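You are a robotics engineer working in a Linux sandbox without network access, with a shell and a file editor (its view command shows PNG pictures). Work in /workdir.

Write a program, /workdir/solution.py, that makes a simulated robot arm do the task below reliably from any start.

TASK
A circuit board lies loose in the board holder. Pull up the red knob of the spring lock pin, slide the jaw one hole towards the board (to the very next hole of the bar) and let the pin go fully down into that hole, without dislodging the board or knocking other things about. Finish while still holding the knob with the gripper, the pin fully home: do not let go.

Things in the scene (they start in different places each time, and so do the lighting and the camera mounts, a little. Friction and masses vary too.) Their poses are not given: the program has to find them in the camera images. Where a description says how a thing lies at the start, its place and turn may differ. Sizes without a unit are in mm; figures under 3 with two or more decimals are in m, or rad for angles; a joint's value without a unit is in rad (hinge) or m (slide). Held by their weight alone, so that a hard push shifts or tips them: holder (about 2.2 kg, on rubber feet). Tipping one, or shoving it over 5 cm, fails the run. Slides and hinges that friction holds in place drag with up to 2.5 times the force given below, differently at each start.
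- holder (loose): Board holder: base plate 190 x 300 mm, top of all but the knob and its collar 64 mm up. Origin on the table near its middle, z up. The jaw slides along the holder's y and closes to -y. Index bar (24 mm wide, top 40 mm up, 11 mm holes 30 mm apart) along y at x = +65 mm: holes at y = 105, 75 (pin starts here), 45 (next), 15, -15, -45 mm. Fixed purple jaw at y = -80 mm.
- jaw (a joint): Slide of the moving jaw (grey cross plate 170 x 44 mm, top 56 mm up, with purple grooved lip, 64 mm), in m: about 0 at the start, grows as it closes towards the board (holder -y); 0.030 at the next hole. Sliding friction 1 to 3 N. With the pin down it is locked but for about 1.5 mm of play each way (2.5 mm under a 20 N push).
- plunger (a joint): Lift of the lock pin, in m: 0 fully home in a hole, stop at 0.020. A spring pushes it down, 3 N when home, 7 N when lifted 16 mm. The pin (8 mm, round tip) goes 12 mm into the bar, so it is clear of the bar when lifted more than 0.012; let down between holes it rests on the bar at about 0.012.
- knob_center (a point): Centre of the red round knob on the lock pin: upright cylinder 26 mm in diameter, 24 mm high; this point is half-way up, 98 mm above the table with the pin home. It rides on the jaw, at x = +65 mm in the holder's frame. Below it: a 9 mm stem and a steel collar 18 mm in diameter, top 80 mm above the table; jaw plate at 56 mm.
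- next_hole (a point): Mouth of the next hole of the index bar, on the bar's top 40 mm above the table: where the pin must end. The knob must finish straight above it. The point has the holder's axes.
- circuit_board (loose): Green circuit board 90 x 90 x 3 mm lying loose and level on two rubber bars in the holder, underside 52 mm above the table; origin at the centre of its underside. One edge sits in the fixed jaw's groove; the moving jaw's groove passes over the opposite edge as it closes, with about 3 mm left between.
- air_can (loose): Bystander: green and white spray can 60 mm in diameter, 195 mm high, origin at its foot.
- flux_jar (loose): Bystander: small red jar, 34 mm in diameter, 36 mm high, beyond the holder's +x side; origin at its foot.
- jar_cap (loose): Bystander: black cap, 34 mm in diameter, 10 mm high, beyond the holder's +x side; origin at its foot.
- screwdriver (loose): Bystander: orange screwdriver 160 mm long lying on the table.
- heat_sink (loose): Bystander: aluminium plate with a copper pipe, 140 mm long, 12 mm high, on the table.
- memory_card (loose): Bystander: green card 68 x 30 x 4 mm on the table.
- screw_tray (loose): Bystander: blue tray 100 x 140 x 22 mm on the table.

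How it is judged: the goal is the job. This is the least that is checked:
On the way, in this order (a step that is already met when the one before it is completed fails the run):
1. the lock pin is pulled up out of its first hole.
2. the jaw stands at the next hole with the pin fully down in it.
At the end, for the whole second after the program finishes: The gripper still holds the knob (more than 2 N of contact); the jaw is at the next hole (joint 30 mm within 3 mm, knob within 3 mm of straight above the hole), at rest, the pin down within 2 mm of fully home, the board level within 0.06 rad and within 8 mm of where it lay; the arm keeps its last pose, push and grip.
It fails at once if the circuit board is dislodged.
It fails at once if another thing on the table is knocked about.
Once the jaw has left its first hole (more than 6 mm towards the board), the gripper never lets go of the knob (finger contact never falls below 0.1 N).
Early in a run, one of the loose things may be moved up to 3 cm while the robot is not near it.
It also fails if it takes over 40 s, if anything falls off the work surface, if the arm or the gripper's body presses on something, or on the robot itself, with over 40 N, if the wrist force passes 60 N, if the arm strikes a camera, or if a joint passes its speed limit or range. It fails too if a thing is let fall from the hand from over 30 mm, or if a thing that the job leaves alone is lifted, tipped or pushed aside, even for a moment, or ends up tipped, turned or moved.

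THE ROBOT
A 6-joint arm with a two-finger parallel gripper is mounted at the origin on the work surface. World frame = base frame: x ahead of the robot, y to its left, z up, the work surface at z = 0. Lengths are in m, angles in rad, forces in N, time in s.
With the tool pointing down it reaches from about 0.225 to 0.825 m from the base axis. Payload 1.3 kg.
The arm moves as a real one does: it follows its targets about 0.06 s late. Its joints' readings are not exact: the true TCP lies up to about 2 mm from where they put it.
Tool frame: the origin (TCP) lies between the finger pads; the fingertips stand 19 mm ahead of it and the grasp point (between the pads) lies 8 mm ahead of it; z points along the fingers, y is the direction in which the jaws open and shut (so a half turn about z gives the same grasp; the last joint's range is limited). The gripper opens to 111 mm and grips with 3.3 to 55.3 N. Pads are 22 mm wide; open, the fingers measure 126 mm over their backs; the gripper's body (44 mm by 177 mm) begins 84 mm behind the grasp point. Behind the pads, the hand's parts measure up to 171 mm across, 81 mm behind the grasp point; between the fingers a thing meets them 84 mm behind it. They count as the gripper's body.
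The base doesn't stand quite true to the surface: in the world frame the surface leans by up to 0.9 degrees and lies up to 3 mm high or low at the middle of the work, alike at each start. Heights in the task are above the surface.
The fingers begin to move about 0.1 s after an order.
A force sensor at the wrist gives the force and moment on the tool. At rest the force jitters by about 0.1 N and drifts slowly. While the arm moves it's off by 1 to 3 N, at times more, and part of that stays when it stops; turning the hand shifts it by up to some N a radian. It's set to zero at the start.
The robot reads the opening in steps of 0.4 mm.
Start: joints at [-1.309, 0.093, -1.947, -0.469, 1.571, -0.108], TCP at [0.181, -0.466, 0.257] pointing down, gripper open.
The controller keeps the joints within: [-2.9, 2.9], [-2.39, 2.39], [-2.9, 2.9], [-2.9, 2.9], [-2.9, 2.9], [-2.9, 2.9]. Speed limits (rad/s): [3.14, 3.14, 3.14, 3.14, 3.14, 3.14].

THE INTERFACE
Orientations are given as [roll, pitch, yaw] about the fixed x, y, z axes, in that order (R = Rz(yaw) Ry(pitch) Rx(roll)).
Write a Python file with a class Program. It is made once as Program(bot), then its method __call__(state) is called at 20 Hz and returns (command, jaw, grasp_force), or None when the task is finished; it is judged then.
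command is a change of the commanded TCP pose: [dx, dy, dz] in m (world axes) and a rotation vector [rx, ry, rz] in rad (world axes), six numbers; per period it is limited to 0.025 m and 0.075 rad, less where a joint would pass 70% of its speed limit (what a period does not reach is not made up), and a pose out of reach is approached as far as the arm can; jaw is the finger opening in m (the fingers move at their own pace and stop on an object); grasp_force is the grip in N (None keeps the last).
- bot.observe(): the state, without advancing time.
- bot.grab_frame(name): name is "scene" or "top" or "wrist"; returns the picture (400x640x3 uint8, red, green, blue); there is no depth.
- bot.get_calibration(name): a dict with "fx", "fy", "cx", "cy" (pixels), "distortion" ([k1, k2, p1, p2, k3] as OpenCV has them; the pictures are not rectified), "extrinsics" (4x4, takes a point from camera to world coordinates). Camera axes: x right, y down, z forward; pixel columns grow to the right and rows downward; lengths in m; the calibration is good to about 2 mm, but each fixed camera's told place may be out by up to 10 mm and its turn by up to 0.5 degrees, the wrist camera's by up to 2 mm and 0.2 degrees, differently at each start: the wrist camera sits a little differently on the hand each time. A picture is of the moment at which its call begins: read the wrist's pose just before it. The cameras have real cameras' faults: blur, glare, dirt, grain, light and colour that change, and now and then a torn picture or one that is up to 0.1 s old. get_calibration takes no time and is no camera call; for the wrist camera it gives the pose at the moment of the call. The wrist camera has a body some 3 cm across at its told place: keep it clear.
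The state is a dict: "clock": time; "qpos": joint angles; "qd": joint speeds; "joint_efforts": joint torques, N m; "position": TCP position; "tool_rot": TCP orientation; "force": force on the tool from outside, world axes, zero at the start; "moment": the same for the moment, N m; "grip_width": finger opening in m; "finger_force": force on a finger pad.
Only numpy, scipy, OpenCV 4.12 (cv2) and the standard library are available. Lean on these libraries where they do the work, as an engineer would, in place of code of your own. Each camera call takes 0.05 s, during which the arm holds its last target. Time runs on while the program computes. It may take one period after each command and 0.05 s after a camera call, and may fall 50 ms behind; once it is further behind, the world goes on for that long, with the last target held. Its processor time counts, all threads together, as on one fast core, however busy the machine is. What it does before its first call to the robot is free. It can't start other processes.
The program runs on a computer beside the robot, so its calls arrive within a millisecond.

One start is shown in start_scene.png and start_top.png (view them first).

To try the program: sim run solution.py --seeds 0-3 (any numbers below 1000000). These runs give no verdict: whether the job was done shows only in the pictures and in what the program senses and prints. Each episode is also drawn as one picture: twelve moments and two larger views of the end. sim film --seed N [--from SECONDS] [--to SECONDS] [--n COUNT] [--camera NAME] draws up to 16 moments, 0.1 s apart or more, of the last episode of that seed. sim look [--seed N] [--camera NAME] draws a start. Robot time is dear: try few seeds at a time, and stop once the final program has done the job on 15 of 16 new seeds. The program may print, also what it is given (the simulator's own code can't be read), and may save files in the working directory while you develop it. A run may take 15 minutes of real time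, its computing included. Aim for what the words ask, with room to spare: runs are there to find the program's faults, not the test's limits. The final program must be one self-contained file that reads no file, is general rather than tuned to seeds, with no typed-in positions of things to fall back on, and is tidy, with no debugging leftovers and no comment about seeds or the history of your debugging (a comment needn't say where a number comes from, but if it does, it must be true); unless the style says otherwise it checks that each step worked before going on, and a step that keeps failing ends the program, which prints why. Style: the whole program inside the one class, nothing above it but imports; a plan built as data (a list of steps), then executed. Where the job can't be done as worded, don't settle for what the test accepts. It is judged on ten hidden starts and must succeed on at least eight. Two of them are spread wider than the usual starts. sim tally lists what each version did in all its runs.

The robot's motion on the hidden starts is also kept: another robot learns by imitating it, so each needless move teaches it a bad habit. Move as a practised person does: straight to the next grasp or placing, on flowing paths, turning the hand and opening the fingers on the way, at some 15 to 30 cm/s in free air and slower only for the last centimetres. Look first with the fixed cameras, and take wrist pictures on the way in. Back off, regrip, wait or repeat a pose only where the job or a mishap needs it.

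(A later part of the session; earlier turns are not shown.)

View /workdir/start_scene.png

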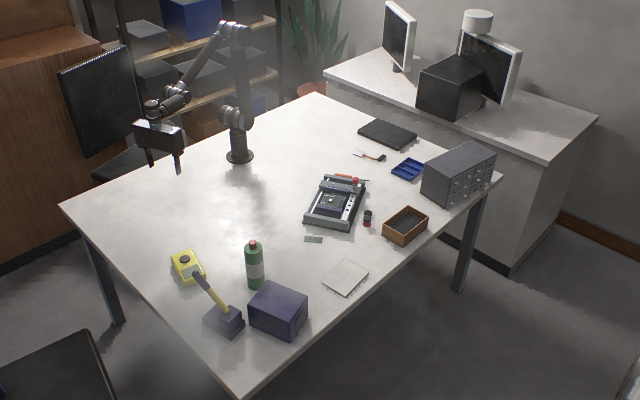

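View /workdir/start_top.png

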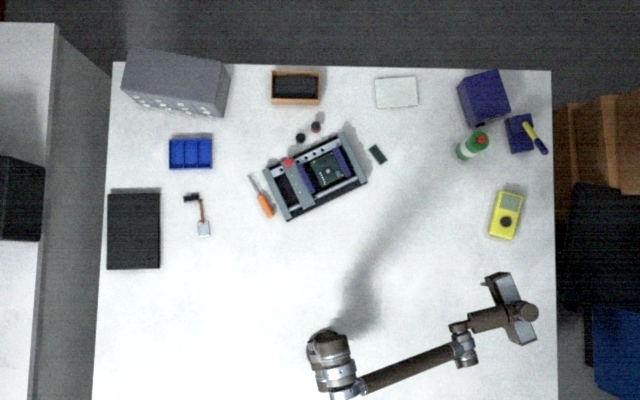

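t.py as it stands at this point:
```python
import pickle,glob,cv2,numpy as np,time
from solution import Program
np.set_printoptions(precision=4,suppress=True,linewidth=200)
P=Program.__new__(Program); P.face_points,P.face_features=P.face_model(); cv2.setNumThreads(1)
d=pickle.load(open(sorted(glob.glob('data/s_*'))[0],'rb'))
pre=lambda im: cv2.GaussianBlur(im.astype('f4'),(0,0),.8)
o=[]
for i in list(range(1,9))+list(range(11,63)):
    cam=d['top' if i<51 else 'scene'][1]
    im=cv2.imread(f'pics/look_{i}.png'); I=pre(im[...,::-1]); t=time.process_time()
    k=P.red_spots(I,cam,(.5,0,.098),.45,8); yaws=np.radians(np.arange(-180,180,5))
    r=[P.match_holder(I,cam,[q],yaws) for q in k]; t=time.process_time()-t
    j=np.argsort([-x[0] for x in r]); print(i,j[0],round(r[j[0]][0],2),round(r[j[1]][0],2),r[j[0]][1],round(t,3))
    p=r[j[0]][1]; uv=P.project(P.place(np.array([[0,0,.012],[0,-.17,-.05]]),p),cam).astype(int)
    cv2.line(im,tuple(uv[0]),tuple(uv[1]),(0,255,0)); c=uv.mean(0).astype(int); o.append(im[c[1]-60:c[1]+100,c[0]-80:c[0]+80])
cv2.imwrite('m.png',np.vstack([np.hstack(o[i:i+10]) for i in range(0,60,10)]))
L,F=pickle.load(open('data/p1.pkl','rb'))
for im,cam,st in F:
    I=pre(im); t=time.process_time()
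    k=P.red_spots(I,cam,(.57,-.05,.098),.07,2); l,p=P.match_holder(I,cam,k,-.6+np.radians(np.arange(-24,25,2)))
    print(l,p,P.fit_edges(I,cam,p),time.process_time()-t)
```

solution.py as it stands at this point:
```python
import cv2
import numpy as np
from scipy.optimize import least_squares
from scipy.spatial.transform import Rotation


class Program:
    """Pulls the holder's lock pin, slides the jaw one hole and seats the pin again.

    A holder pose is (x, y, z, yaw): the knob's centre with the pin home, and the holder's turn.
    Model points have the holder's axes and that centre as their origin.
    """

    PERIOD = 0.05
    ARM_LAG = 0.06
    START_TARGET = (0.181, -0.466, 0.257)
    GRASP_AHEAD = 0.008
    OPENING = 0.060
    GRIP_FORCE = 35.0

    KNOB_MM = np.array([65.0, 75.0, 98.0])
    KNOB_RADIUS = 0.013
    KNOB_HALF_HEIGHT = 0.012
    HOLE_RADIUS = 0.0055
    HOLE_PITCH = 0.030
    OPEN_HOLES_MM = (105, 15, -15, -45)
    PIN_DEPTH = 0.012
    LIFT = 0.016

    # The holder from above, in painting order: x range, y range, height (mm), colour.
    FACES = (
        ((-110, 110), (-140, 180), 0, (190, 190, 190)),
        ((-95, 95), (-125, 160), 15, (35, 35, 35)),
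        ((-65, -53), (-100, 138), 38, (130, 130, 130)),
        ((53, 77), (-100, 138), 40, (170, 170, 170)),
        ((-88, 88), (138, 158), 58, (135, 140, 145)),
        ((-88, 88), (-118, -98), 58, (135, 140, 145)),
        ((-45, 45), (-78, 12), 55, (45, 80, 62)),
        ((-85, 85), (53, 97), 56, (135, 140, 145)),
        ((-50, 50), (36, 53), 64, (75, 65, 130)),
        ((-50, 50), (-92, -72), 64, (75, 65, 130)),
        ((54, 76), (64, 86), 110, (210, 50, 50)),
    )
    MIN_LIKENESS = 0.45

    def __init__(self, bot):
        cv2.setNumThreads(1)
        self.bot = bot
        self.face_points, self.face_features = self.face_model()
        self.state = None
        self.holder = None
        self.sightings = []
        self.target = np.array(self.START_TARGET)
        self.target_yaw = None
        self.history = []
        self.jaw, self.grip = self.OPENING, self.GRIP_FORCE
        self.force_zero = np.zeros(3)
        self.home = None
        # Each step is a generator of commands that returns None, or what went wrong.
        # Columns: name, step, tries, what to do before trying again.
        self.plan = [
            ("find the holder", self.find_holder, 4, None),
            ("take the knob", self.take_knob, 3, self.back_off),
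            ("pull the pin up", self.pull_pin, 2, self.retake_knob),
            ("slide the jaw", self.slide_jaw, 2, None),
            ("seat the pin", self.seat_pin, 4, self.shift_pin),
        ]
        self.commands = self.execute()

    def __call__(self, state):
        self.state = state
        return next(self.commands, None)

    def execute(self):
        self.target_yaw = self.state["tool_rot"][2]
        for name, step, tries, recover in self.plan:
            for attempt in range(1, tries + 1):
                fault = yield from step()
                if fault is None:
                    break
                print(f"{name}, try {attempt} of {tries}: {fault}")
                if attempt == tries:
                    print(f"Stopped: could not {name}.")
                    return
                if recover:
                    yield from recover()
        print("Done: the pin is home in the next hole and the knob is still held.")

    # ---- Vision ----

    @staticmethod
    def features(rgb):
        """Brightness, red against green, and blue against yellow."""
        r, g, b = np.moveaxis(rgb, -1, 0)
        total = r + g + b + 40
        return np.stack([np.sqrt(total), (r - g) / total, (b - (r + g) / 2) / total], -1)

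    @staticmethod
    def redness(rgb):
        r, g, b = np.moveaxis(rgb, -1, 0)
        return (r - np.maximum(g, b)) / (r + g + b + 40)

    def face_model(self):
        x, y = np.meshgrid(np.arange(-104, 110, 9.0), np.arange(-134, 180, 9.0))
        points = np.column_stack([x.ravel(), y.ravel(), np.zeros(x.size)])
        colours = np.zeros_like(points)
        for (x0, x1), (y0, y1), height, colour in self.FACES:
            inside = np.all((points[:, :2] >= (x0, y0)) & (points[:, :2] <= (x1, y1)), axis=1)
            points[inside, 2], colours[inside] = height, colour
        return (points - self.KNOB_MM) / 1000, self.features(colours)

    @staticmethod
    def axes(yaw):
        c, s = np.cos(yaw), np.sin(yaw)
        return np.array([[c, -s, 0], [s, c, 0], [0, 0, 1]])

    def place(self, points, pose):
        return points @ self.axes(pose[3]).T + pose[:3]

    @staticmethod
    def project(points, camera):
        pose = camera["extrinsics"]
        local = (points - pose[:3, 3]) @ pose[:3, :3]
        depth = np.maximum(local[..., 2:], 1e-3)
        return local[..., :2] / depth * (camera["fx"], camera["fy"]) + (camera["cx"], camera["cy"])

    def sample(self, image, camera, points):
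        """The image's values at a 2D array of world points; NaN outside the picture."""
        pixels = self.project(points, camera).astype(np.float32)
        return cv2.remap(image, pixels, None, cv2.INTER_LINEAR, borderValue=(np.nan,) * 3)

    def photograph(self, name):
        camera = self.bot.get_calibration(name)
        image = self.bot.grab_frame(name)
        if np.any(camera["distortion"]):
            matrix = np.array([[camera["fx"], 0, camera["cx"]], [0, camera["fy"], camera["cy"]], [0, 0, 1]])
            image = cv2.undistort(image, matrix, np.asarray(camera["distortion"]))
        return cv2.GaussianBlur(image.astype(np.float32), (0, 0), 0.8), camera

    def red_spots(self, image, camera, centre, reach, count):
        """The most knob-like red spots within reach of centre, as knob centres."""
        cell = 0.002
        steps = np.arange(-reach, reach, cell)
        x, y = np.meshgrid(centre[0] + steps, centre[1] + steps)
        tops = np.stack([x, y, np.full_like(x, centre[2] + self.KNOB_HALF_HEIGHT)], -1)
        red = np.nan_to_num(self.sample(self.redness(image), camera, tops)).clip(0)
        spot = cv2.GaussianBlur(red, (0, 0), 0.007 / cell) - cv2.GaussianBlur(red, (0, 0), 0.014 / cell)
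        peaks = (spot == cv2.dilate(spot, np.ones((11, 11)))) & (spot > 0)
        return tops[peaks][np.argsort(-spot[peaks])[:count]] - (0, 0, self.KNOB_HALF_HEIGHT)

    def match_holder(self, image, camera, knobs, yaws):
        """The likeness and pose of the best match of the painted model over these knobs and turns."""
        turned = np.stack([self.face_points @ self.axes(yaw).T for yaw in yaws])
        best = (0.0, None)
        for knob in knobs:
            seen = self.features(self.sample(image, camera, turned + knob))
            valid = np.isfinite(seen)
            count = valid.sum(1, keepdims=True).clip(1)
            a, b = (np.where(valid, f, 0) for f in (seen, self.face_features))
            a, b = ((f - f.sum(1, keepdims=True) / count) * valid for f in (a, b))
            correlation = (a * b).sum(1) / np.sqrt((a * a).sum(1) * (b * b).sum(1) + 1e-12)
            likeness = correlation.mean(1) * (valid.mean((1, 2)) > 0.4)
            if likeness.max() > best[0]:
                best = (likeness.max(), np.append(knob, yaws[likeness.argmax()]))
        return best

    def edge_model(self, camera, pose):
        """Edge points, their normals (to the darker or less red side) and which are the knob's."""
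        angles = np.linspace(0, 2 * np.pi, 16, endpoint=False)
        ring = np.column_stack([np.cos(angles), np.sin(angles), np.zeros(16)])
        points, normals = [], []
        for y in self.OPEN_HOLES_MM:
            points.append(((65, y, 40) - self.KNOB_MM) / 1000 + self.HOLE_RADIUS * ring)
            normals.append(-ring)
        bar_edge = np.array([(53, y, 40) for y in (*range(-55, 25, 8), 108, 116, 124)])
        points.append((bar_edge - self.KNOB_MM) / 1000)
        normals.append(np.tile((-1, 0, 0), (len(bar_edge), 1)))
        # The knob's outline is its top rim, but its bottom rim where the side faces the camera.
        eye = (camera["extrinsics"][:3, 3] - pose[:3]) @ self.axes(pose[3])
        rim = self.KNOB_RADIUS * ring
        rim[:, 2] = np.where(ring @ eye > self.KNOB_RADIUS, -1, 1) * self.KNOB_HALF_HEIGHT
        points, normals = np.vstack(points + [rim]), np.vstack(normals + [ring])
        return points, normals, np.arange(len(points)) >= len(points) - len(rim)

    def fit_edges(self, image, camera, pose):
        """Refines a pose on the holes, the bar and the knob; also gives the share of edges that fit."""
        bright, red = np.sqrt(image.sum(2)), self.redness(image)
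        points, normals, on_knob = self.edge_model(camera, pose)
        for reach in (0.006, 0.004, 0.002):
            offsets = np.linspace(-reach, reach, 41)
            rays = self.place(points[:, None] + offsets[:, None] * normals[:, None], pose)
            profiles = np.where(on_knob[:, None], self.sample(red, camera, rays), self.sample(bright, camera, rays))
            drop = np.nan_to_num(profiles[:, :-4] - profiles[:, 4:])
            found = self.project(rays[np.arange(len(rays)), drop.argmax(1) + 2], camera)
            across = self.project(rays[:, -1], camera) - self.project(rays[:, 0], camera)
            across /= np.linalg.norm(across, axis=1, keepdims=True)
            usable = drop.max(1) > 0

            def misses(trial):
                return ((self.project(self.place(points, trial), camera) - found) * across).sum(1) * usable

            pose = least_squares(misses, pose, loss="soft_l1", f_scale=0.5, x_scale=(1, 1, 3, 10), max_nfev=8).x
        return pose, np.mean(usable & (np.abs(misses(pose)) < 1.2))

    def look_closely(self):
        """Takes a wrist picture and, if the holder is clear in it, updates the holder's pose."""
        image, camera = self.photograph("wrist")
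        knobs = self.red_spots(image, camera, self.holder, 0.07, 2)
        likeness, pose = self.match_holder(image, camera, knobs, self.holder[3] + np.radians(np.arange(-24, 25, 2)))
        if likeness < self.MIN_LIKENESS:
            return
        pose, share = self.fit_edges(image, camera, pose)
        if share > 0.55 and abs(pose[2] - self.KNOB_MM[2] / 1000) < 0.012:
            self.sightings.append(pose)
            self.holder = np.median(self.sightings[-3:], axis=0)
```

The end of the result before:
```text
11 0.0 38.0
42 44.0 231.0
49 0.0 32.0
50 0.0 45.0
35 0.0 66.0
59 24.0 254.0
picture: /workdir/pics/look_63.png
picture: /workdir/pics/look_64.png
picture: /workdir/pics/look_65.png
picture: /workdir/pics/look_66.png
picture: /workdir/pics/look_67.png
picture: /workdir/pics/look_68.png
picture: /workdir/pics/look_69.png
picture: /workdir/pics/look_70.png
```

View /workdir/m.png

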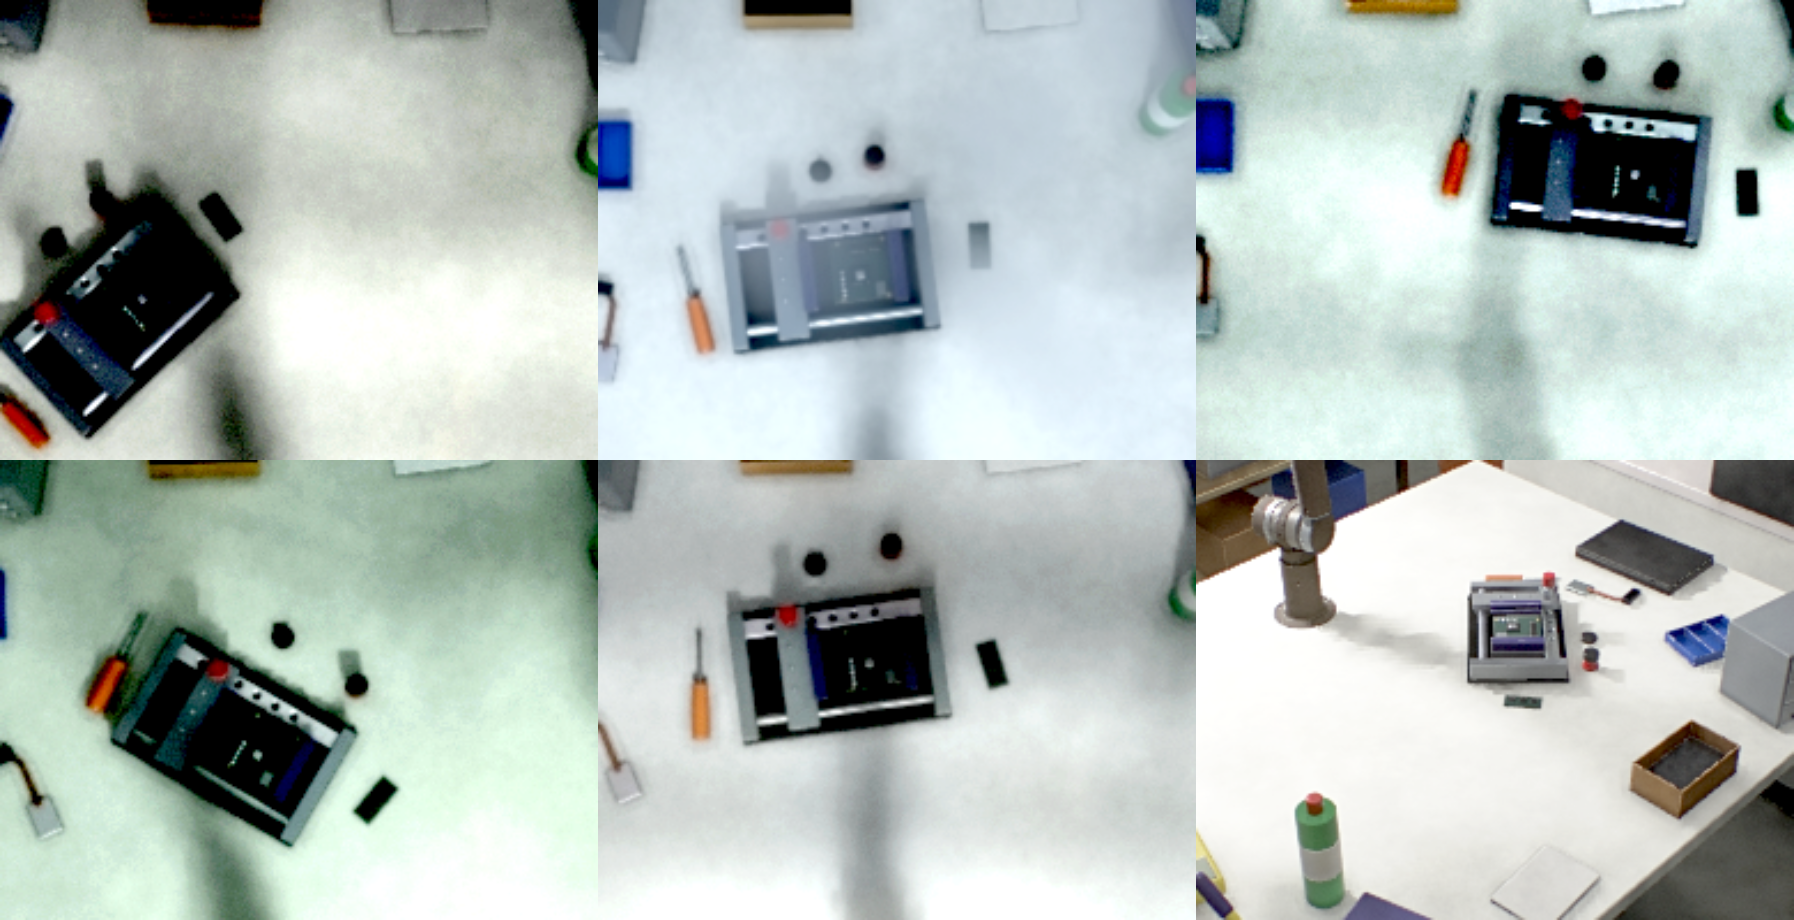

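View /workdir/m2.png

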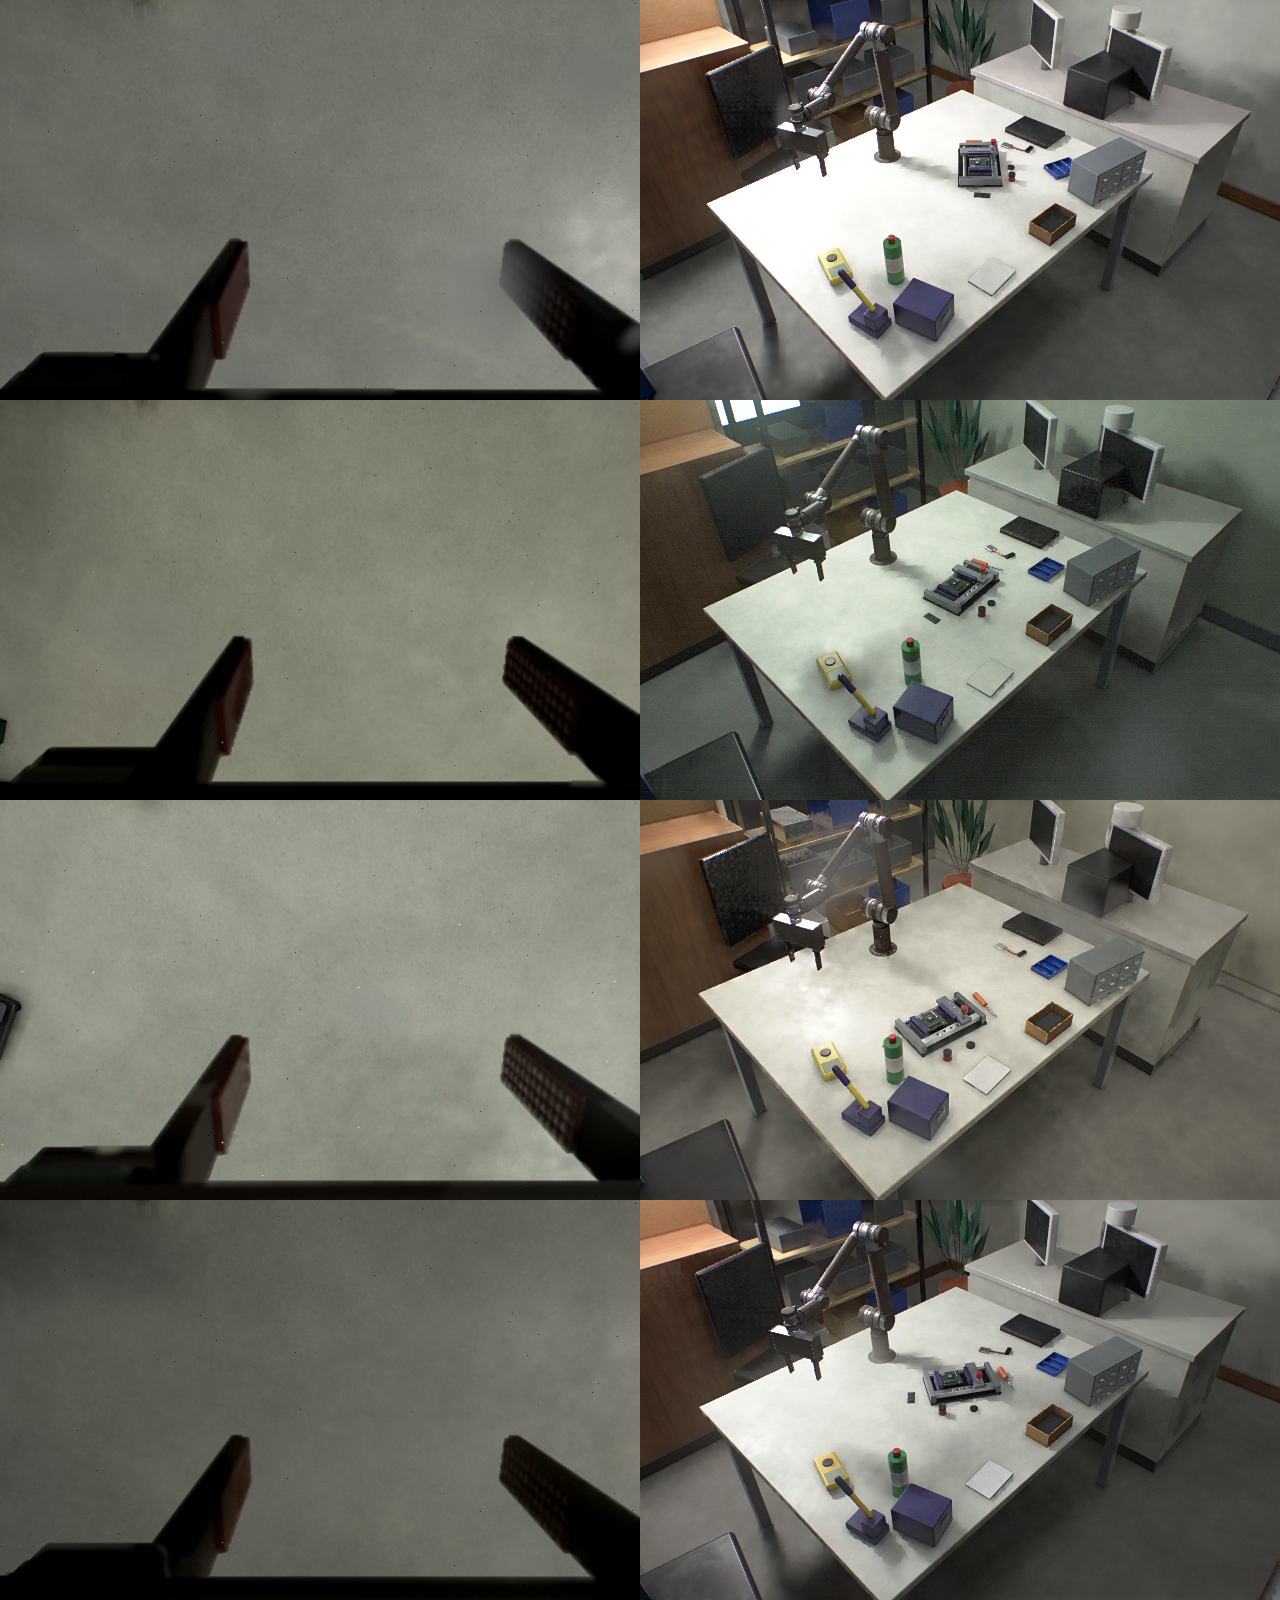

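```bash
cd /workdir; python3 - <<'E'
s=open('solution.py').read()
s=s.replace("""        return cv2.GaussianBlur(image.astype(np.float32), (0, 0), 0.8), camera
""","""        return self.balance(image), camera

    @staticmethod
    def balance(image):
        \"\"\"Evens out exposure and tint by making the table light grey, and softens the grain.\"\"\"
        table = np.percentile(image[::8, ::8].reshape(-1, 3), 75, axis=0).clip(5)
        return cv2.GaussianBlur(image * (190 / table).astype(np.float32), (0, 0), 0.8)
""")
s=s.replace("camera, tops)).clip(0)","camera, tops))")
s=s.replace("return (r - np.maximum(g, b)) / (r + g + b + 40)","return (r - g) / (r + g + b + 40)")
s=s.replace("""        knobs = self.red_spots(image, camera, self.holder, 0.07, 2)""","""        image = image[:self.FINGERTIP_ROW]
        knobs = self.red_spots(image, camera, self.holder, 0.07, 3)""")
s=s.replace("valid.mean((1, 2)) > 0.4","valid.mean((1, 2)) > 0.25")
s=s.replace("    MIN_LIKENESS = 0.45\n","    MIN_LIKENESS = 0.38\n    SURE_LIKENESS = 0.5\n    FINGERTIP_ROW = 232\n")
s+='''
    # ---- Motion ----

    @staticmethod
    def ease(fraction):
        fraction = np.clip(fraction, 0, 1)
        return fraction * fraction * (3 - 2 * fraction)

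    def command(self, position, yaw=None):
        """The command that takes the arm's target towards this position and turn."""
        step = position - self.target
        step *= min(1, 0.024 / (np.linalg.norm(step) + 1e-9))
        turn = 0.0 if yaw is None else np.clip(yaw - self.target_yaw, -0.07, 0.07)
        self.target = self.target + step
        self.target_yaw += turn
        return np.append(step, (0, 0, turn)), self.jaw, self.grip

    def track(self, position, yaw=None, gain=0.6):
        """Like command, but also leans against the error that joint friction leaves."""
        now = self.state["clock"]
        self.history = self.history[-7:] + [(now + self.PERIOD, *position)]
        times, *path = np.transpose(self.history)
        due = np.array([np.interp(now - self.ARM_LAG, times, axis) for axis in path])
        error = np.clip(due - self.state["position"], -0.006, 0.006)
        self.aim = position
        return self.command(position + gain * error, yaw)

    def load(self):
        """The force on the tool, in the holder's axes."""
        return (self.state["force"] - self.force_zero) @ self.axes(self.holder[3])

    def travel(self):
        """How far the hand has carried the knob since gripping it, in the holder's axes."""
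        return (self.state["position"] - self.home) @ self.axes(self.holder[3])

    def holding(self):
        return abs(self.state["grip_width"] - 2 * self.KNOB_RADIUS) < 0.004 and self.state["finger_force"] > 10

    def grasp_position(self):
        return self.holder[:3] + (0, 0, self.GRASP_AHEAD)

    def hand_yaw(self):
        """The turn at which the fingers close along the slide, of the two the nearer to the arm's heading."""
        heading = np.arctan2(self.holder[1], self.holder[0])
        return heading + (self.holder[3] - heading + np.pi / 2) % np.pi - np.pi / 2

    def approach_path(self, start, end):
        """A level sweep that curves down onto end: times, points, and distances left to go."""
        corner = np.array([end[0], end[1], start[2]])
        span = np.linalg.norm(corner - start)
        bend = corner + (start - corner) * min(0.9, 0.17 / max(span, 1e-6))
        above = end + (0, 0, min(0.045, 0.8 * (start[2] - end[2])))
        u = np.linspace(0, 1, 60)[1:, None]
        points = np.vstack([start, start + u * (bend - start),
                            (1 - u) ** 2 * bend + 2 * u * (1 - u) * corner + u ** 2 * above,
                            above + u * (end - above)])
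        lengths = np.linalg.norm(np.diff(points, axis=0), axis=1)
        done = np.cumsum(lengths) - lengths / 2
        left = lengths.sum() - done
        speeds = np.min([np.full_like(done, 0.28), np.sqrt(2 * 0.7 * done),
                         np.sqrt(2 * 0.25 * left), 0.05 + 1.0 * left], axis=0)
        times = np.append(0, np.cumsum(lengths / speeds.clip(1e-4)))
        return times, points, lengths.sum() - np.append(0, np.cumsum(lengths))

    # ---- Steps ----

    def find_holder(self):
        best = (0.0, None)
        for name in ("top", "scene"):
            image, camera = self.photograph(name)
            knobs = self.red_spots(image, camera, (0.5, 0.0, self.KNOB_MM[2] / 1000), 0.46, 10)
            found = self.match_holder(image, camera, knobs, np.radians(np.arange(-180, 180, 5)))
            best = max(best, found, key=lambda match: match[0])
            if best[0] > self.SURE_LIKENESS:
                break
        if best[0] < self.MIN_LIKENESS:
            yield self.command(self.target)
            return "neither fixed camera shows it"
        self.holder = best[1]

    def take_knob(self):
        return (yield from self.reach()) or (yield from self.close_on_knob())

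    def reach(self):
        """Sweeps down around the knob, steering by wrist pictures taken on the way."""
        planned, start_yaw = self.grasp_position(), self.target_yaw
        times, points, left = self.approach_path(self.target, planned)
        marks = [0.24, 0.16, 0.10, 0.06]
        turn_time = np.interp(-0.15, -left, times) + self.PERIOD
        shift, drift, end_yaw = np.zeros(3), np.zeros(3), self.hand_yaw()
        self.sightings, self.history = [], []
        began, looked = self.bot.observe()["clock"], False
        while True:
            self.state = self.bot.observe()
            t = self.state["clock"] - began + self.PERIOD
            to_go = np.interp(t, times, left)
            if to_go < 0.04 and not self.sightings:
                return "the wrist camera did not make out the knob"
            look = not looked and to_go > 0.035 and (to_go < marks[0] if marks else len(self.sightings) < 3)
            # A picture holds the arm for a period; leading by half of one keeps the pace even.
            t += look * self.PERIOD / 2
            drift += 0.45 * (self.grasp_position() - planned - drift)
            shift += 0.45 * (drift - shift)
            end_yaw += 0.25 * (self.hand_yaw() - end_yaw)
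            position = np.array([np.interp(t, times, axis) for axis in points.T]) + shift
            yaw = start_yaw + (end_yaw - start_yaw) * self.ease(t / turn_time)
            yield self.track(position, yaw, gain=0.6 * self.ease((0.10 - to_go) / 0.05))
            looked = look
            if look:
                marks = marks[1:]
                self.look_closely()
            if to_go > 0.035:
                self.force_zero += 0.3 * (self.state["force"] - self.force_zero)
            elif self.load()[2] > 10:
                return "the fingers met something on the way down"
            if to_go < 0.012:
                self.jaw = 0.0
            if t >= times[-1]:
                return None

    def close_on_knob(self):
        """Closes the fingers, giving way along the slide so that the hand centres on the knob."""
        position, along = self.grasp_position(), self.axes(self.holder[3])[:, 1]
        self.jaw, held = 0.0, 0
        for _ in range(40):
            position = position + along * self.give(self.load()[1])
            yield self.track(position)
            held = held + 1 if self.holding() else 0
            if held >= 3 and abs(self.load()[1]) < 4:
                self.home = self.state["position"].copy()
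                return None
        return "the fingers did not settle on the knob"

    @staticmethod
    def give(force):
        """How far to yield in one period to a sideways force."""
        return np.clip(0.00008 * (force - np.clip(force, -2, 2)), -0.001, 0.001)

    def carry(self, offset):
        return self.track(self.home + self.axes(self.holder[3]) @ offset)

    def pull_pin(self):
        for tick in range(1, 30):
            yield self.carry(np.array([0, 0, self.LIFT * self.ease(tick / 10)]))
            if not self.holding():
                return "the knob slipped out"
            if self.load()[2] < -18:
                return "the pin is stuck"
            if self.travel()[2] > self.PIN_DEPTH + 0.002:
                return None
        return "the pin did not come clear of the bar"

    def slide_jaw(self):
        start = self.travel()[1]
        for tick in range(1, 40):
            y = start + (-self.HOLE_PITCH - start) * self.ease(tick / 16)
            yield self.carry(np.array([0, y, self.LIFT]))
            if abs(self.load()[1]) > 15:
                return "the jaw is blocked"
            if tick >= 16 and abs(self.travel()[1] + self.HOLE_PITCH) < 0.001:
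                return None
        return "the jaw did not reach the next hole"

    def seat_pin(self):
        offset = np.array([0, -self.HOLE_PITCH, self.LIFT])
        for tick in range(1, 50):
            offset[2] = (self.LIFT + 0.001) * (1 - self.ease(tick / 14)) - 0.001
            offset[1] += self.give(self.load()[1])
            yield self.carry(offset.copy())
        return None

    def back_off(self):
        yield self.command(self.target)

    retake_knob = shift_pin = back_off
'''
open('solution.py','w').write(s)
t=open('t.py').read().replace("pre=lambda im: cv2.GaussianBlur(im.astype('f4'),(0,0),.8)","pre=P.balance").replace("I=pre(im); t","I=pre(im)[:232]; t").replace(".45,8)",".46,10)")
open('t.py','w').write(t)
E
python3 t.py | cut -c1-130
cat > mk.sh <<'E'
cat solution.py - > dev.py <<'F'


import pickle, time, os
_Base = Program
class Program(_Base):
    def __init__(s, bot):
        super().__init__(bot); s.log=[]; s.fr=[]; s.fits=[]
        s.stepname=''
        def wrap(n,f):
            def g():
                s.stepname=n
                return (yield from f())
            return g
        s.plan=[(n,wrap(n,f),a,b) for n,f,a,b in s.plan]; s.tail=0
    def photograph(s,name):
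        st=s.bot.observe(); r=super().photograph(name)
        s.fr.append((name,st,r[0].astype('f2'),r[1],None if s.holder is None else s.holder.copy())); return r
    def match_holder(s,*a):
        r=super().match_holder(*a); s.fits.append(('m',s.state['clock'],r)); return r
    def fit_edges(s,*a):
        r=super().fit_edges(*a); s.fits.append(('e',s.state['clock'],r)); return r
    def __call__(s,st):
        r=super().__call__(st)
        if r is None and s.tail<20:
            s.tail+=1; s.stepname='after'; r=(np.zeros(6),s.jaw,s.grip)
            if s.tail==19: s.photograph('wrist')
        s.log.append(dict(st,step=s.stepname,target=s.target.copy(),aim=np.array(getattr(s,'aim',s.target)),zero=s.force_zero.copy()))
        if r is None:
            n='data/r_%.3f_%.3f.pkl'%tuple(s.holder[:2]); print(n)
            pickle.dump(dict(log=s.log,fr=s.fr,fits=s.fits,holder=s.holder,home=s.home),open(n,'wb'))
        return r
F
E
cat > show.py <<'E'
import pickle,sys,numpy as np
from solution import Program
np.set_printoptions(precision=1,suppress=True,linewidth=200,floatmode='fixed',sign=' ')
for f in sys.argv[1:]:
    d=pickle.load(open(f,'rb')); print(f); H=d['holder']; A=Program.axes(H[3]); o=H[:3]+(0,0,.008)
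    for k,t,r in d['fits']:
        p,q=(r[1],r[0]) if k=='m' else r
        print(k,'%.2f %.2f'%(t,q),None if p is None else ((p[:3]-H[:3])@A*1e3,'%.1f'%np.degrees(p[3]-H[3])))
    n=0
    for s in d['log']:
        if s['position'][2]<.16:
            n+=s['step']=='after'
            if s['step']=='after' and n%5!=1: continue
            print('%.2f %-5s'%(s['clock'],s['step'][:5]),'aim',(s['aim']-o)@A*1e3,'pos',(s['position']-o)@A*1e3,'F',(s['force']-s['zero'])@A,'w %.1f ff %.0f'%(s['grip_width']*1e3,s['finger_force']))
E
sh mk.sh; sim run dev.py --seeds 0; python3 show.py data/r_*
```

```text
1 1 0.66 0.25 [ 0.58   -0.052   0.098  -0.6981] 0.098
2 0 0.71 0.29 [0.528  0.16   0.098  0.6109] 0.095
3 0 0.7 0.28 [ 0.538   0.068   0.098  -0.2618] 0.093
4 1 0.67 0.29 [0.558  0.024  0.098  0.1745] 0.094
5 1 0.69 0.27 [ 0.564   0.066   0.098  -0.2618] 0.092
6 1 0.62 0.27 [0.664 0.134 0.098 0.   ] 0.092
7 1 0.66 0.28 [ 0.526  -0.04    0.098   0.0873] 0.091
8 0 0.72 0.27 [ 0.514   0.094   0.098  -0.1745] 0.092
11 0 0.35 0.27 [0.386  0.35   0.098  0.5236] 0.09
12 1 0.7 0.27 [ 0.518  -0.028   0.098   0.3491] 0.093
13 1 0.62 0.3 [ 0.69    0.03    0.098  -0.0873] 0.091
14 1 0.63 0.29 [ 0.496   0.01    0.098  -0.2618] 0.093
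15 1 0.67 0.25 [ 0.588   0.136   0.098  -0.6109] 0.092
16 1 0.65 0.3 [0.648 0.214 0.098 0.   ] 0.093
17 1 0.67 0.28 [ 0.672 -0.06   0.098  0.   ] 0.09
18 0 0.67 0.29 [ 0.594   0.078   0.098  -0.6109] 0.094
19 1 0.68 0.27 [ 0.616  -0.05    0.098  -0.6109] 0.091
20 0 0.63 0.29 [ 0.612  -0.05    0.098  -0.0873] 0.093
21 0 0.65 0.25 [ 0.656  -0.068   0.098  -1.0472] 0.092
22 1 0.72 0.28 [ 0.558   0.074   0.098  -0.4363] 0.092
23 0 0.6 0.31 [ 0.63   -0.052   0.098  -0.1745] 0.094
24 1 0.69 0.28 [ 0.57   -0.086   0.098  -0.9599] 0.096
25 1 0.68 0.31 [ 0.568  -0.026   0.098  -0.1745] 0.089
26 1 0.7 0.27 [ 0.624   0.078   0.098  -0.6981] 0.094
27 1 0.7 0.28 [ 0.628  -0.088   0.098  -0.3491] 0.093
28 0 0.65 0.3 [ 0.652  -0.226   0.098  -0.0873] 0.092
29 1 0.61 0.26 [ 0.566  -0.098   0.098  -0.1745] 0.094
30 0 0.65 0.29 [ 0.618 -0.15   0.098  0.   ] 0.093
31 1 0.7 0.25 [ 0.658   0.04    0.098  -0.3491] 0.091
32 0 0.69 0.28 [ 0.594  -0.066   0.098  -0.2618] 0.092
33 1 0.72 0.29 [0.548 0.078 0.098 0.   ] 0.092
34 1 0.63 0.27 [ 0.632  -0.148   0.098  -0.2618] 0.099
35 1 0.58 0.28 [0.598  0.152  0.098  0.0873] 0.094
36 0 0.7 0.3 [0.59  0.102 0.098 0.   ] 0.093
37 1 0.68 0.27 [0.602 0.052 0.098 0.   ] 0.093
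38 1 0.7 0.3 [ 0.602  -0.028   0.098   0.2618] 0.094
39 1 0.7 0.29 [ 0.528  -0.07    0.098  -0.6109] 0.097
40 1 0.69 0.27 [0.44   0.184  0.098  0.3491] 0.095
41 0 0.73 0.29 [0.578  0.052  0.098  0.0873] 0.091
42 3 0.57 0.32 [0.496  0.164  0.098  0.0873] 0.093
43 0 0.69 0.29 [ 0.526   0.092   0.098  -0.4363] 0.093
44 1 0.69 0.28 [0.592  0.106  0.098  0.0873] 0.092
45 0 0.74 0.27 [0.62   0.038  0.098  0.4363] 0.091
46 0 0.68 0.3 [ 0.562 -0.112  0.098  0.   ] 0.094
47 1 0.69 0.27 [0.538  0.092  0.098  0.4363] 0.093
48 0 0.65 0.28 [0.532  0.108  0.098  0.1745] 0.098
49 0 0.32 0.3 [ 0.656  -0.104   0.098  -0.0873] 0.092
50 0 0.43 0.3 [ 0.522   0.114   0.098  -0.5236] 0.093
51 0 0.52 0.25 [ 0.588  -0.07    0.098  -0.6981] 0.093
52 2 0.46 0.44 [0.546  0.136  0.098  0.6109] 0.094
53 1 0.5 0.4 [ 0.528   0.074   0.098  -0.0873] 0.095
54 1 0.48 0.35 [0.548  0.042  0.098  0.0873] 0.093
55 1 0.52 0.36 [ 0.596   0.046   0.098  -0.1745] 0.095
56 5 0.41 0.28 [0.664 0.108 0.098 0.   ] 0.095
57 1 0.49 0.31 [ 0.552  -0.072   0.098   0.0873] 0.096
58 1 0.54 0.41 [0.506 0.122 0.098 0.   ] 0.094
59 2 0.49 0.39 [0.416  0.318  0.098  0.7854] 0.092
60 1 0.42 0.3 [ 0.544  -0.084   0.098   0.2618] 0.093
61 0 0.53 0.39 [0.658 0.02  0.098 0.   ] 0.093
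62 1 0.48 0.37 [ 0.534   0.      0.098  -0.3491] 0.093
0.7674601280923001 [ 0.584  -0.074   0.098  -0.6698] (array([ 0.5841, -0.0735,  0.0988, -0.6662]), np.float64(0.8172043010752689))
0.6375202725486063 [ 0.586  -0.074   0.098  -0.7047] (array([ 0.584 , -0.0729,  0.0983, -0.6646]), np.float64(0.8602150537634409))
0.6145773680031971 [ 0.586  -0.074   0.098  -0.7047] (array([ 0.5841, -0.0732,  0.0987, -0.6653]), np.float64(0.9139784946236559))
0.5510519402094131 [ 0.588  -0.074   0.098  -0.7047] (array([ 0.5842, -0.0732,  0.0989, -0.6654]), np.float64(0.8709677419354839))
seed 0: ran (9.17 s, 0.07 s of it while the program computed)
  peaks (forces smoothed over 0.04 s; joint_speed as a share of its limit): {'wrist_N': 10.06, 'joint_speed': 0.28}
  printed:
    pull the pin up, try 1 of 2: the pin did not come clear of the bar
    pull the pin up, try 2 of 2: the pin did not come clear of the bar
    Stopped: could not pull the pin up.
    data/r_0.585_-0.073.pkl
seed 0 drawn, picture: /workdir/pics/film_4_0.png
1 run
data/r_0.585_-0.073.pkl
m 0.00 0.66 (array([ 3.5,  4.2,  0.9]), '-1.8')
m 1.82 0.60 (array([ 2.9, -1.4,  0.9]), '-1.8')
e 1.82 0.59 (array([ 0.5,  1.6,  1.0]), '0.4')
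m 2.17 0.69 (array([ 1.7, -0.0,  1.0]), '-1.6')
e 2.17 0.72 (array([ 0.1,  0.4,  0.8]), '0.1')
m 2.52 0.60 (array([ 3.1,  0.6,  0.9]), '-3.7')
e 2.52 0.81 (array([-0.5, -0.4,  0.0]), '0.0')
m 2.83 0.42 (array([11.3, -1.0,  0.8]), '-3.9')
e 2.83 0.83 (array([ 2.5, -3.1, -3.5]), '-0.5')
2.98 take  aim [  0.1   0.2  37.0] pos [  1.7   2.1  50.9] F [ 1.2  0.2  1.7] w 59.8 ff 0
3.02 take  aim [  0.0   0.1  32.6] pos [-1.5  4.4 42.8] F [ 0.2 -0.5  0.6] w 59.8 ff 0
3.08 take  aim [  0.0   0.1  28.5] pos [-2.6  2.7 36.8] F [-2.0  1.1 -1.1] w 59.8 ff 0
3.12 take  aim [  0.0   0.0  24.6] pos [-0.4  0.8 34.3] F [-0.7  0.4 -1.0] w 59.8 ff 0
3.17 take  aim [  0.0   0.0  21.0] pos [ 2.3 -0.0 32.3] F [ 0.1  0.4 -0.1] w 59.8 ff 0
3.23 take  aim [  0.0   0.0  17.5] pos [ 2.9 -1.5 27.8] F [ 0.5 -0.3  0.7] w 59.8 ff 0
3.27 take  aim [  0.0   0.0  14.2] pos [ 1.8 -3.9 21.4] F [-0.3  0.1 -0.2] w 59.8 ff 0
3.33 take  aim [  0.0   0.0  11.1] pos [ 0.5 -4.0 16.5] F [ 0.2 -0.3 -1.9] w 59.8 ff 0
3.38 take  aim [ 0.0  0.0  8.1] pos [ 0.5 -1.6 14.6] F [-0.4 -0.2 -0.9] w 59.8 ff 0
3.42 take  aim [ 0.0  0.0  5.3] pos [  0.5   0.8  13.1] F [-1.0  0.0  0.3] w 59.8 ff 0
3.48 take  aim [ 0.0  0.0  3.0] pos [-0.3  2.6 10.1] F [-0.7  0.8 -0.3] w 59.8 ff 0
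3.52 take  aim [ 0.0  0.0  1.4] pos [-2.0  3.3  5.9] F [-0.5  1.3 -1.3] w 56.7 ff 0
3.58 take  aim [ 0.0  0.0  0.4] pos [-2.9  2.6  2.4] F [-0.8  0.0 -1.5] w 50.2 ff 0
3.62 take  aim [ 0.0  0.0  0.0] pos [-2.5  2.7  1.2] F [-0.5  0.2 -1.6] w 42.8 ff 0
3.67 take  aim [ 0.0  0.0  0.0] pos [-1.9  2.4  1.0] F [-0.9  0.1 -0.4] w 35.1 ff 0
3.73 take  aim [ 0.0  0.0  0.0] pos [-1.3  1.3  0.3] F [-3.9  0.2  2.1] w 27.0 ff 1
3.77 take  aim [ 0.0  0.0  0.0] pos [-1.0  0.6  0.1] F [-3.0 -0.5  0.8] w 25.5 ff 35
3.83 take  aim [ 0.0  0.0  0.0] pos [-1.0  0.6  0.1] F [-2.9 -0.5  0.8] w 25.5 ff 35
3.88 pull  aim [-1.0  0.6  0.6] pos [-1.0  0.6  0.1] F [-3.1 -0.5  0.7] w 25.5 ff 35
3.92 pull  aim [-1.0  0.6  1.8] pos [-1.0  0.6  0.1] F [-3.4 -0.6  0.7] w 25.5 ff 35
3.98 pull  aim [-1.0  0.6  3.6] pos [-1.0  0.6  0.1] F [-3.2 -0.6  0.7] w 25.5 ff 35
4.03 pull  aim [-1.0  0.6  5.8] pos [-1.0  0.6  0.1] F [-3.4 -0.5  0.9] w 25.5 ff 35
4.08 pull  aim [-1.0  0.6  8.1] pos [-1.1  0.5  0.3] F [ 2.4  2.2 -3.4] w 25.5 ff 35
4.12 pull  aim [-1.0  0.6 10.5] pos [-1.2  0.4  1.4] F [ 7.5  4.1 -5.5] w 25.5 ff 35
4.17 pull  aim [-1.0  0.6 12.7] pos [-1.5 -0.4  4.1] F [ 5.2  3.1 -4.8] w 25.5 ff 35
4.22 pull  aim [-1.0  0.6 14.5] pos [-1.5 -0.9  6.4] F [ 5.8  3.6 -5.9] w 25.5 ff 35
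4.28 pull  aim [-1.0  0.6 15.7] pos [-1.5 -0.9  8.0] F [ 5.9  4.4 -6.2] w 25.5 ff 35
4.33 pull  aim [-1.0  0.6 16.1] pos [-1.5 -1.0  9.5] F [ 5.3  3.8 -6.7] w 25.5 ff 35
4.38 pull  aim [-1.0  0.6 16.1] pos [-1.5 -1.2 10.9] F [ 4.7  3.7 -6.8] w 25.5 ff 35
4.42 pull  aim [-1.0  0.6 16.1] pos [-1.5 -1.3 11.5] F [ 5.1  3.5 -7.1] w 25.5 ff 35
4.47 pull  aim [-1.0  0.6 16.1] pos [-1.5 -1.4 11.5] F [ 5.5  4.0 -7.3] w 25.5 ff 35
4.53 pull  aim [-1.0  0.6 16.1] pos [-1.5 -1.6 11.4] F [ 5.4  3.9 -7.2] w 25.5 ff 35
4.58 pull  aim [-1.0  0.6 16.1] pos [-1.5 -1.7 11.4] F [ 5.3  3.7 -7.1] w 25.5 ff 35
4.62 pull  aim [-1.0  0.6 16.1] pos [-1.5 -1.8 11.4] F [ 5.5  3.5 -7.1] w 25.5 ff 35
4.67 pull  aim [-1.0  0.6 16.1] pos [-1.4 -1.8 11.4] F [ 5.2  3.5 -7.1] w 25.5 ff 35
4.72 pull  aim [-1.0  0.6 16.1] pos [-1.5 -1.8 11.3] F [ 5.4  3.7 -7.0] w 25.5 ff 35
4.78 pull  aim [-1.0  0.6 16.1] pos [-1.4 -1.8 11.4] F [ 5.3  3.5 -6.9] w 25.5 ff 35
4.83 pull  aim [-1.0  0.6 16.1] pos [-1.4 -1.8 11.3] F [ 5.3  3.6 -7.1] w 25.5 ff 35
4.88 pull  aim [-1.0  0.6 16.1] pos [-1.4 -1.9 11.4] F [ 5.3  3.5 -7.0] w 25.5 ff 35
4.92 pull  aim [-1.0  0.6 16.1] pos [-1.4 -1.9 11.3] F [ 5.4  3.6 -7.0] w 25.5 ff 35
4.97 pull  aim [-1.0  0.6 16.1] pos [-1.4 -1.9 11.4] F [ 5.3  3.5 -7.1] w 25.5 ff 35
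5.03 pull  aim [-1.0  0.6 16.1] pos [-1.4 -1.9 11.4] F [ 5.3  3.6 -7.1] w 25.5 ff 35
5.08 pull  aim [-1.0  0.6 16.1] pos [-1.4 -1.9 11.4] F [ 5.4  3.5 -7.1] w 25.5 ff 35
5.12 pull  aim [-1.0  0.6 16.1] pos [-1.4 -1.9 11.4] F [ 5.2  3.4 -7.0] w 25.5 ff 35
5.17 pull  aim [-1.0  0.6 16.1] pos [-1.4 -1.9 11.4] F [ 5.4  3.4 -7.0] w 25.5 ff 35
5.22 pull  aim [-1.0  0.6 16.1] pos [-1.4 -1.9 11.4] F [ 5.4  3.6 -7.0] w 25.5 ff 35
5.28 pull  aim [-1.0  0.6 16.1] pos [-1.4 -1.9 11.4] F [ 5.4  3.5 -7.0] w 25.5 ff 35
5.33 pull  aim [-1.0  0.6 16.1] pos [-1.4 -1.9 11.4] F [ 5.4  3.6 -7.0] w 25.5 ff 35
5.38 pull  aim [-1.0  0.6  0.6] pos [-1.4 -1.9 11.4] F [ 5.3  3.6 -7.0] w 25.5 ff 35
5.42 pull  aim [-1.0  0.6  1.8] pos [-1.3 -1.8 11.2] F [-0.8  0.5 -4.7] w 25.5 ff 35
5.47 pull  aim [-1.0  0.6  3.6] pos [-1.3 -0.9  5.5] F [-2.3  0.0 -3.8] w 25.5 ff 35
5.53 pull  aim [-1.0  0.6  5.8] pos [-1.3 -0.8  0.2] F [ 0.3  0.3 -0.5] w 25.5 ff 35
5.58 pull  aim [-1.0  0.6  8.1] pos [-1.3 -0.7  1.4] F [-3.4 -1.1 -2.4] w 25.5 ff 35
5.62 pull  aim [-1.0  0.6 10.5] pos [-1.4 -0.8  1.4] F [ 3.3  2.3 -6.6] w 25.5 ff 35
5.67 pull  aim [-1.0  0.6 12.7] pos [-1.4 -0.8  4.2] F [ 4.6  3.5 -5.0] w 25.5 ff 35
5.72 pull  aim [-1.0  0.6 14.5] pos [-1.4 -0.8  7.6] F [ 4.8  3.1 -5.2] w 25.5 ff 35
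5.78 pull  aim [-1.0  0.6 15.7] pos [-1.4 -0.8  9.9] F [ 4.3  2.8 -6.0] w 25.5 ff 35
5.83 pull  aim [-1.0  0.6 16.1] pos [-1.4 -0.8 11.2] F [ 5.1  3.4 -6.7] w 25.5 ff 35
5.88 pull  aim [-1.0  0.6 16.1] pos [-1.4 -0.8 12.2] F [ 5.4  3.7 -6.8] w 25.5 ff 35
5.92 pull  aim [-1.0  0.6 16.1] pos [-1.4 -0.8 12.9] F [ 5.4  3.8 -6.7] w 25.5 ff 35
5.97 pull  aim [-1.0  0.6 16.1] pos [-1.4 -0.8 13.2] F [ 5.3  3.7 -7.1] w 25.5 ff 35
6.03 pull  aim [-1.0  0.6 16.1] pos [-1.4 -0.8 13.1] F [ 5.5  3.9 -7.3] w 25.5 ff 35
6.08 pull  aim [-1.0  0.6 16.1] pos [-1.4 -0.8 13.2] F [ 5.3  3.7 -7.3] w 25.5 ff 35
6.12 pull  aim [-1.0  0.6 16.1] pos [-1.4 -0.8 13.1] F [ 5.4  3.8 -7.4] w 25.5 ff 35
6.17 pull  aim [-1.0  0.6 16.1] pos [-1.4 -0.8 13.1] F [ 5.3  3.7 -7.3] w 25.5 ff 35
6.22 pull  aim [-1.0  0.6 16.1] pos [-1.4 -0.8 13.1] F [ 5.4  3.6 -7.4] w 25.5 ff 35
6.28 pull  aim [-1.0  0.6 16.1] pos [-1.4 -0.8 13.1] F [ 5.3  3.7 -7.4] w 25.5 ff 35
6.33 pull  aim [-1.0  0.6 16.1] pos [-1.4 -0.8 13.1] F [ 5.4  3.6 -7.3] w 25.5 ff 35
6.38 pull  aim [-1.0  0.6 16.1] pos [-1.4 -0.8 13.1] F [ 5.4  3.9 -7.5] w 25.5 ff 35
6.42 pull  aim [-1.0  0.6 16.1] pos [-1.4 -0.8 13.1] F [ 5.3  3.7 -7.5] w 25.5 ff 35
6.47 pull  aim [-1.0  0.6 16.1] pos [-1.4 -0.8 13.1] F [ 5.3  3.8 -7.3] w 25.5 ff 35
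6.53 pull  aim [-1.0  0.6 16.1] pos [-1.4 -0.8 13.1] F [ 5.3  3.7 -7.4] w 25.5 ff 35
6.58 pull  aim [-1.0  0.6 16.1] pos [-1.4 -0.8 13.1] F [ 5.4  3.7 -7.4] w 25.5 ff 35
6.62 pull  aim [-1.0  0.6 16.1] pos [-1.4 -0.8 13.1] F [ 5.3  3.7 -7.3] w 25.5 ff 35
6.67 pull  aim [-1.0  0.6 16.1] pos [-1.4 -0.8 13.1] F [ 5.4  3.8 -7.3] w 25.5 ff 35
6.72 pull  aim [-1.0  0.6 16.1] pos [-1.4 -0.8 13.1] F [ 5.4  3.8 -7.3] w 25.5 ff 35
6.78 pull  aim [-1.0  0.6 16.1] pos [-1.4 -0.8 13.1] F [ 5.4  3.7 -7.4] w 25.5 ff 35
6.83 after aim [-1.0  0.6 16.1] pos [-1.4 -0.8 13.1] F [ 5.4  3.8 -7.3] w 25.5 ff 35
7.08 after aim [-1.0  0.6 16.1] pos [-1.4 -0.8 13.1] F [ 5.3  3.8 -7.4] w 25.5 ff 35
7.33 after aim [-1.0  0.6 16.1] pos [-1.4 -0.8 13.1] F [ 5.3  3.8 -7.3] w 25.5 ff 35
7.58 after aim [-1.0  0.6 16.1] pos [-1.4 -0.8 13.1] F [ 5.3  3.8 -7.4] w 25.5 ff 35
7.88 after aim [-1.0  0.6 16.1] pos [-1.4 -0.8 13.1] F [ 5.3  3.9 -7.5] w 25.5 ff 35
```

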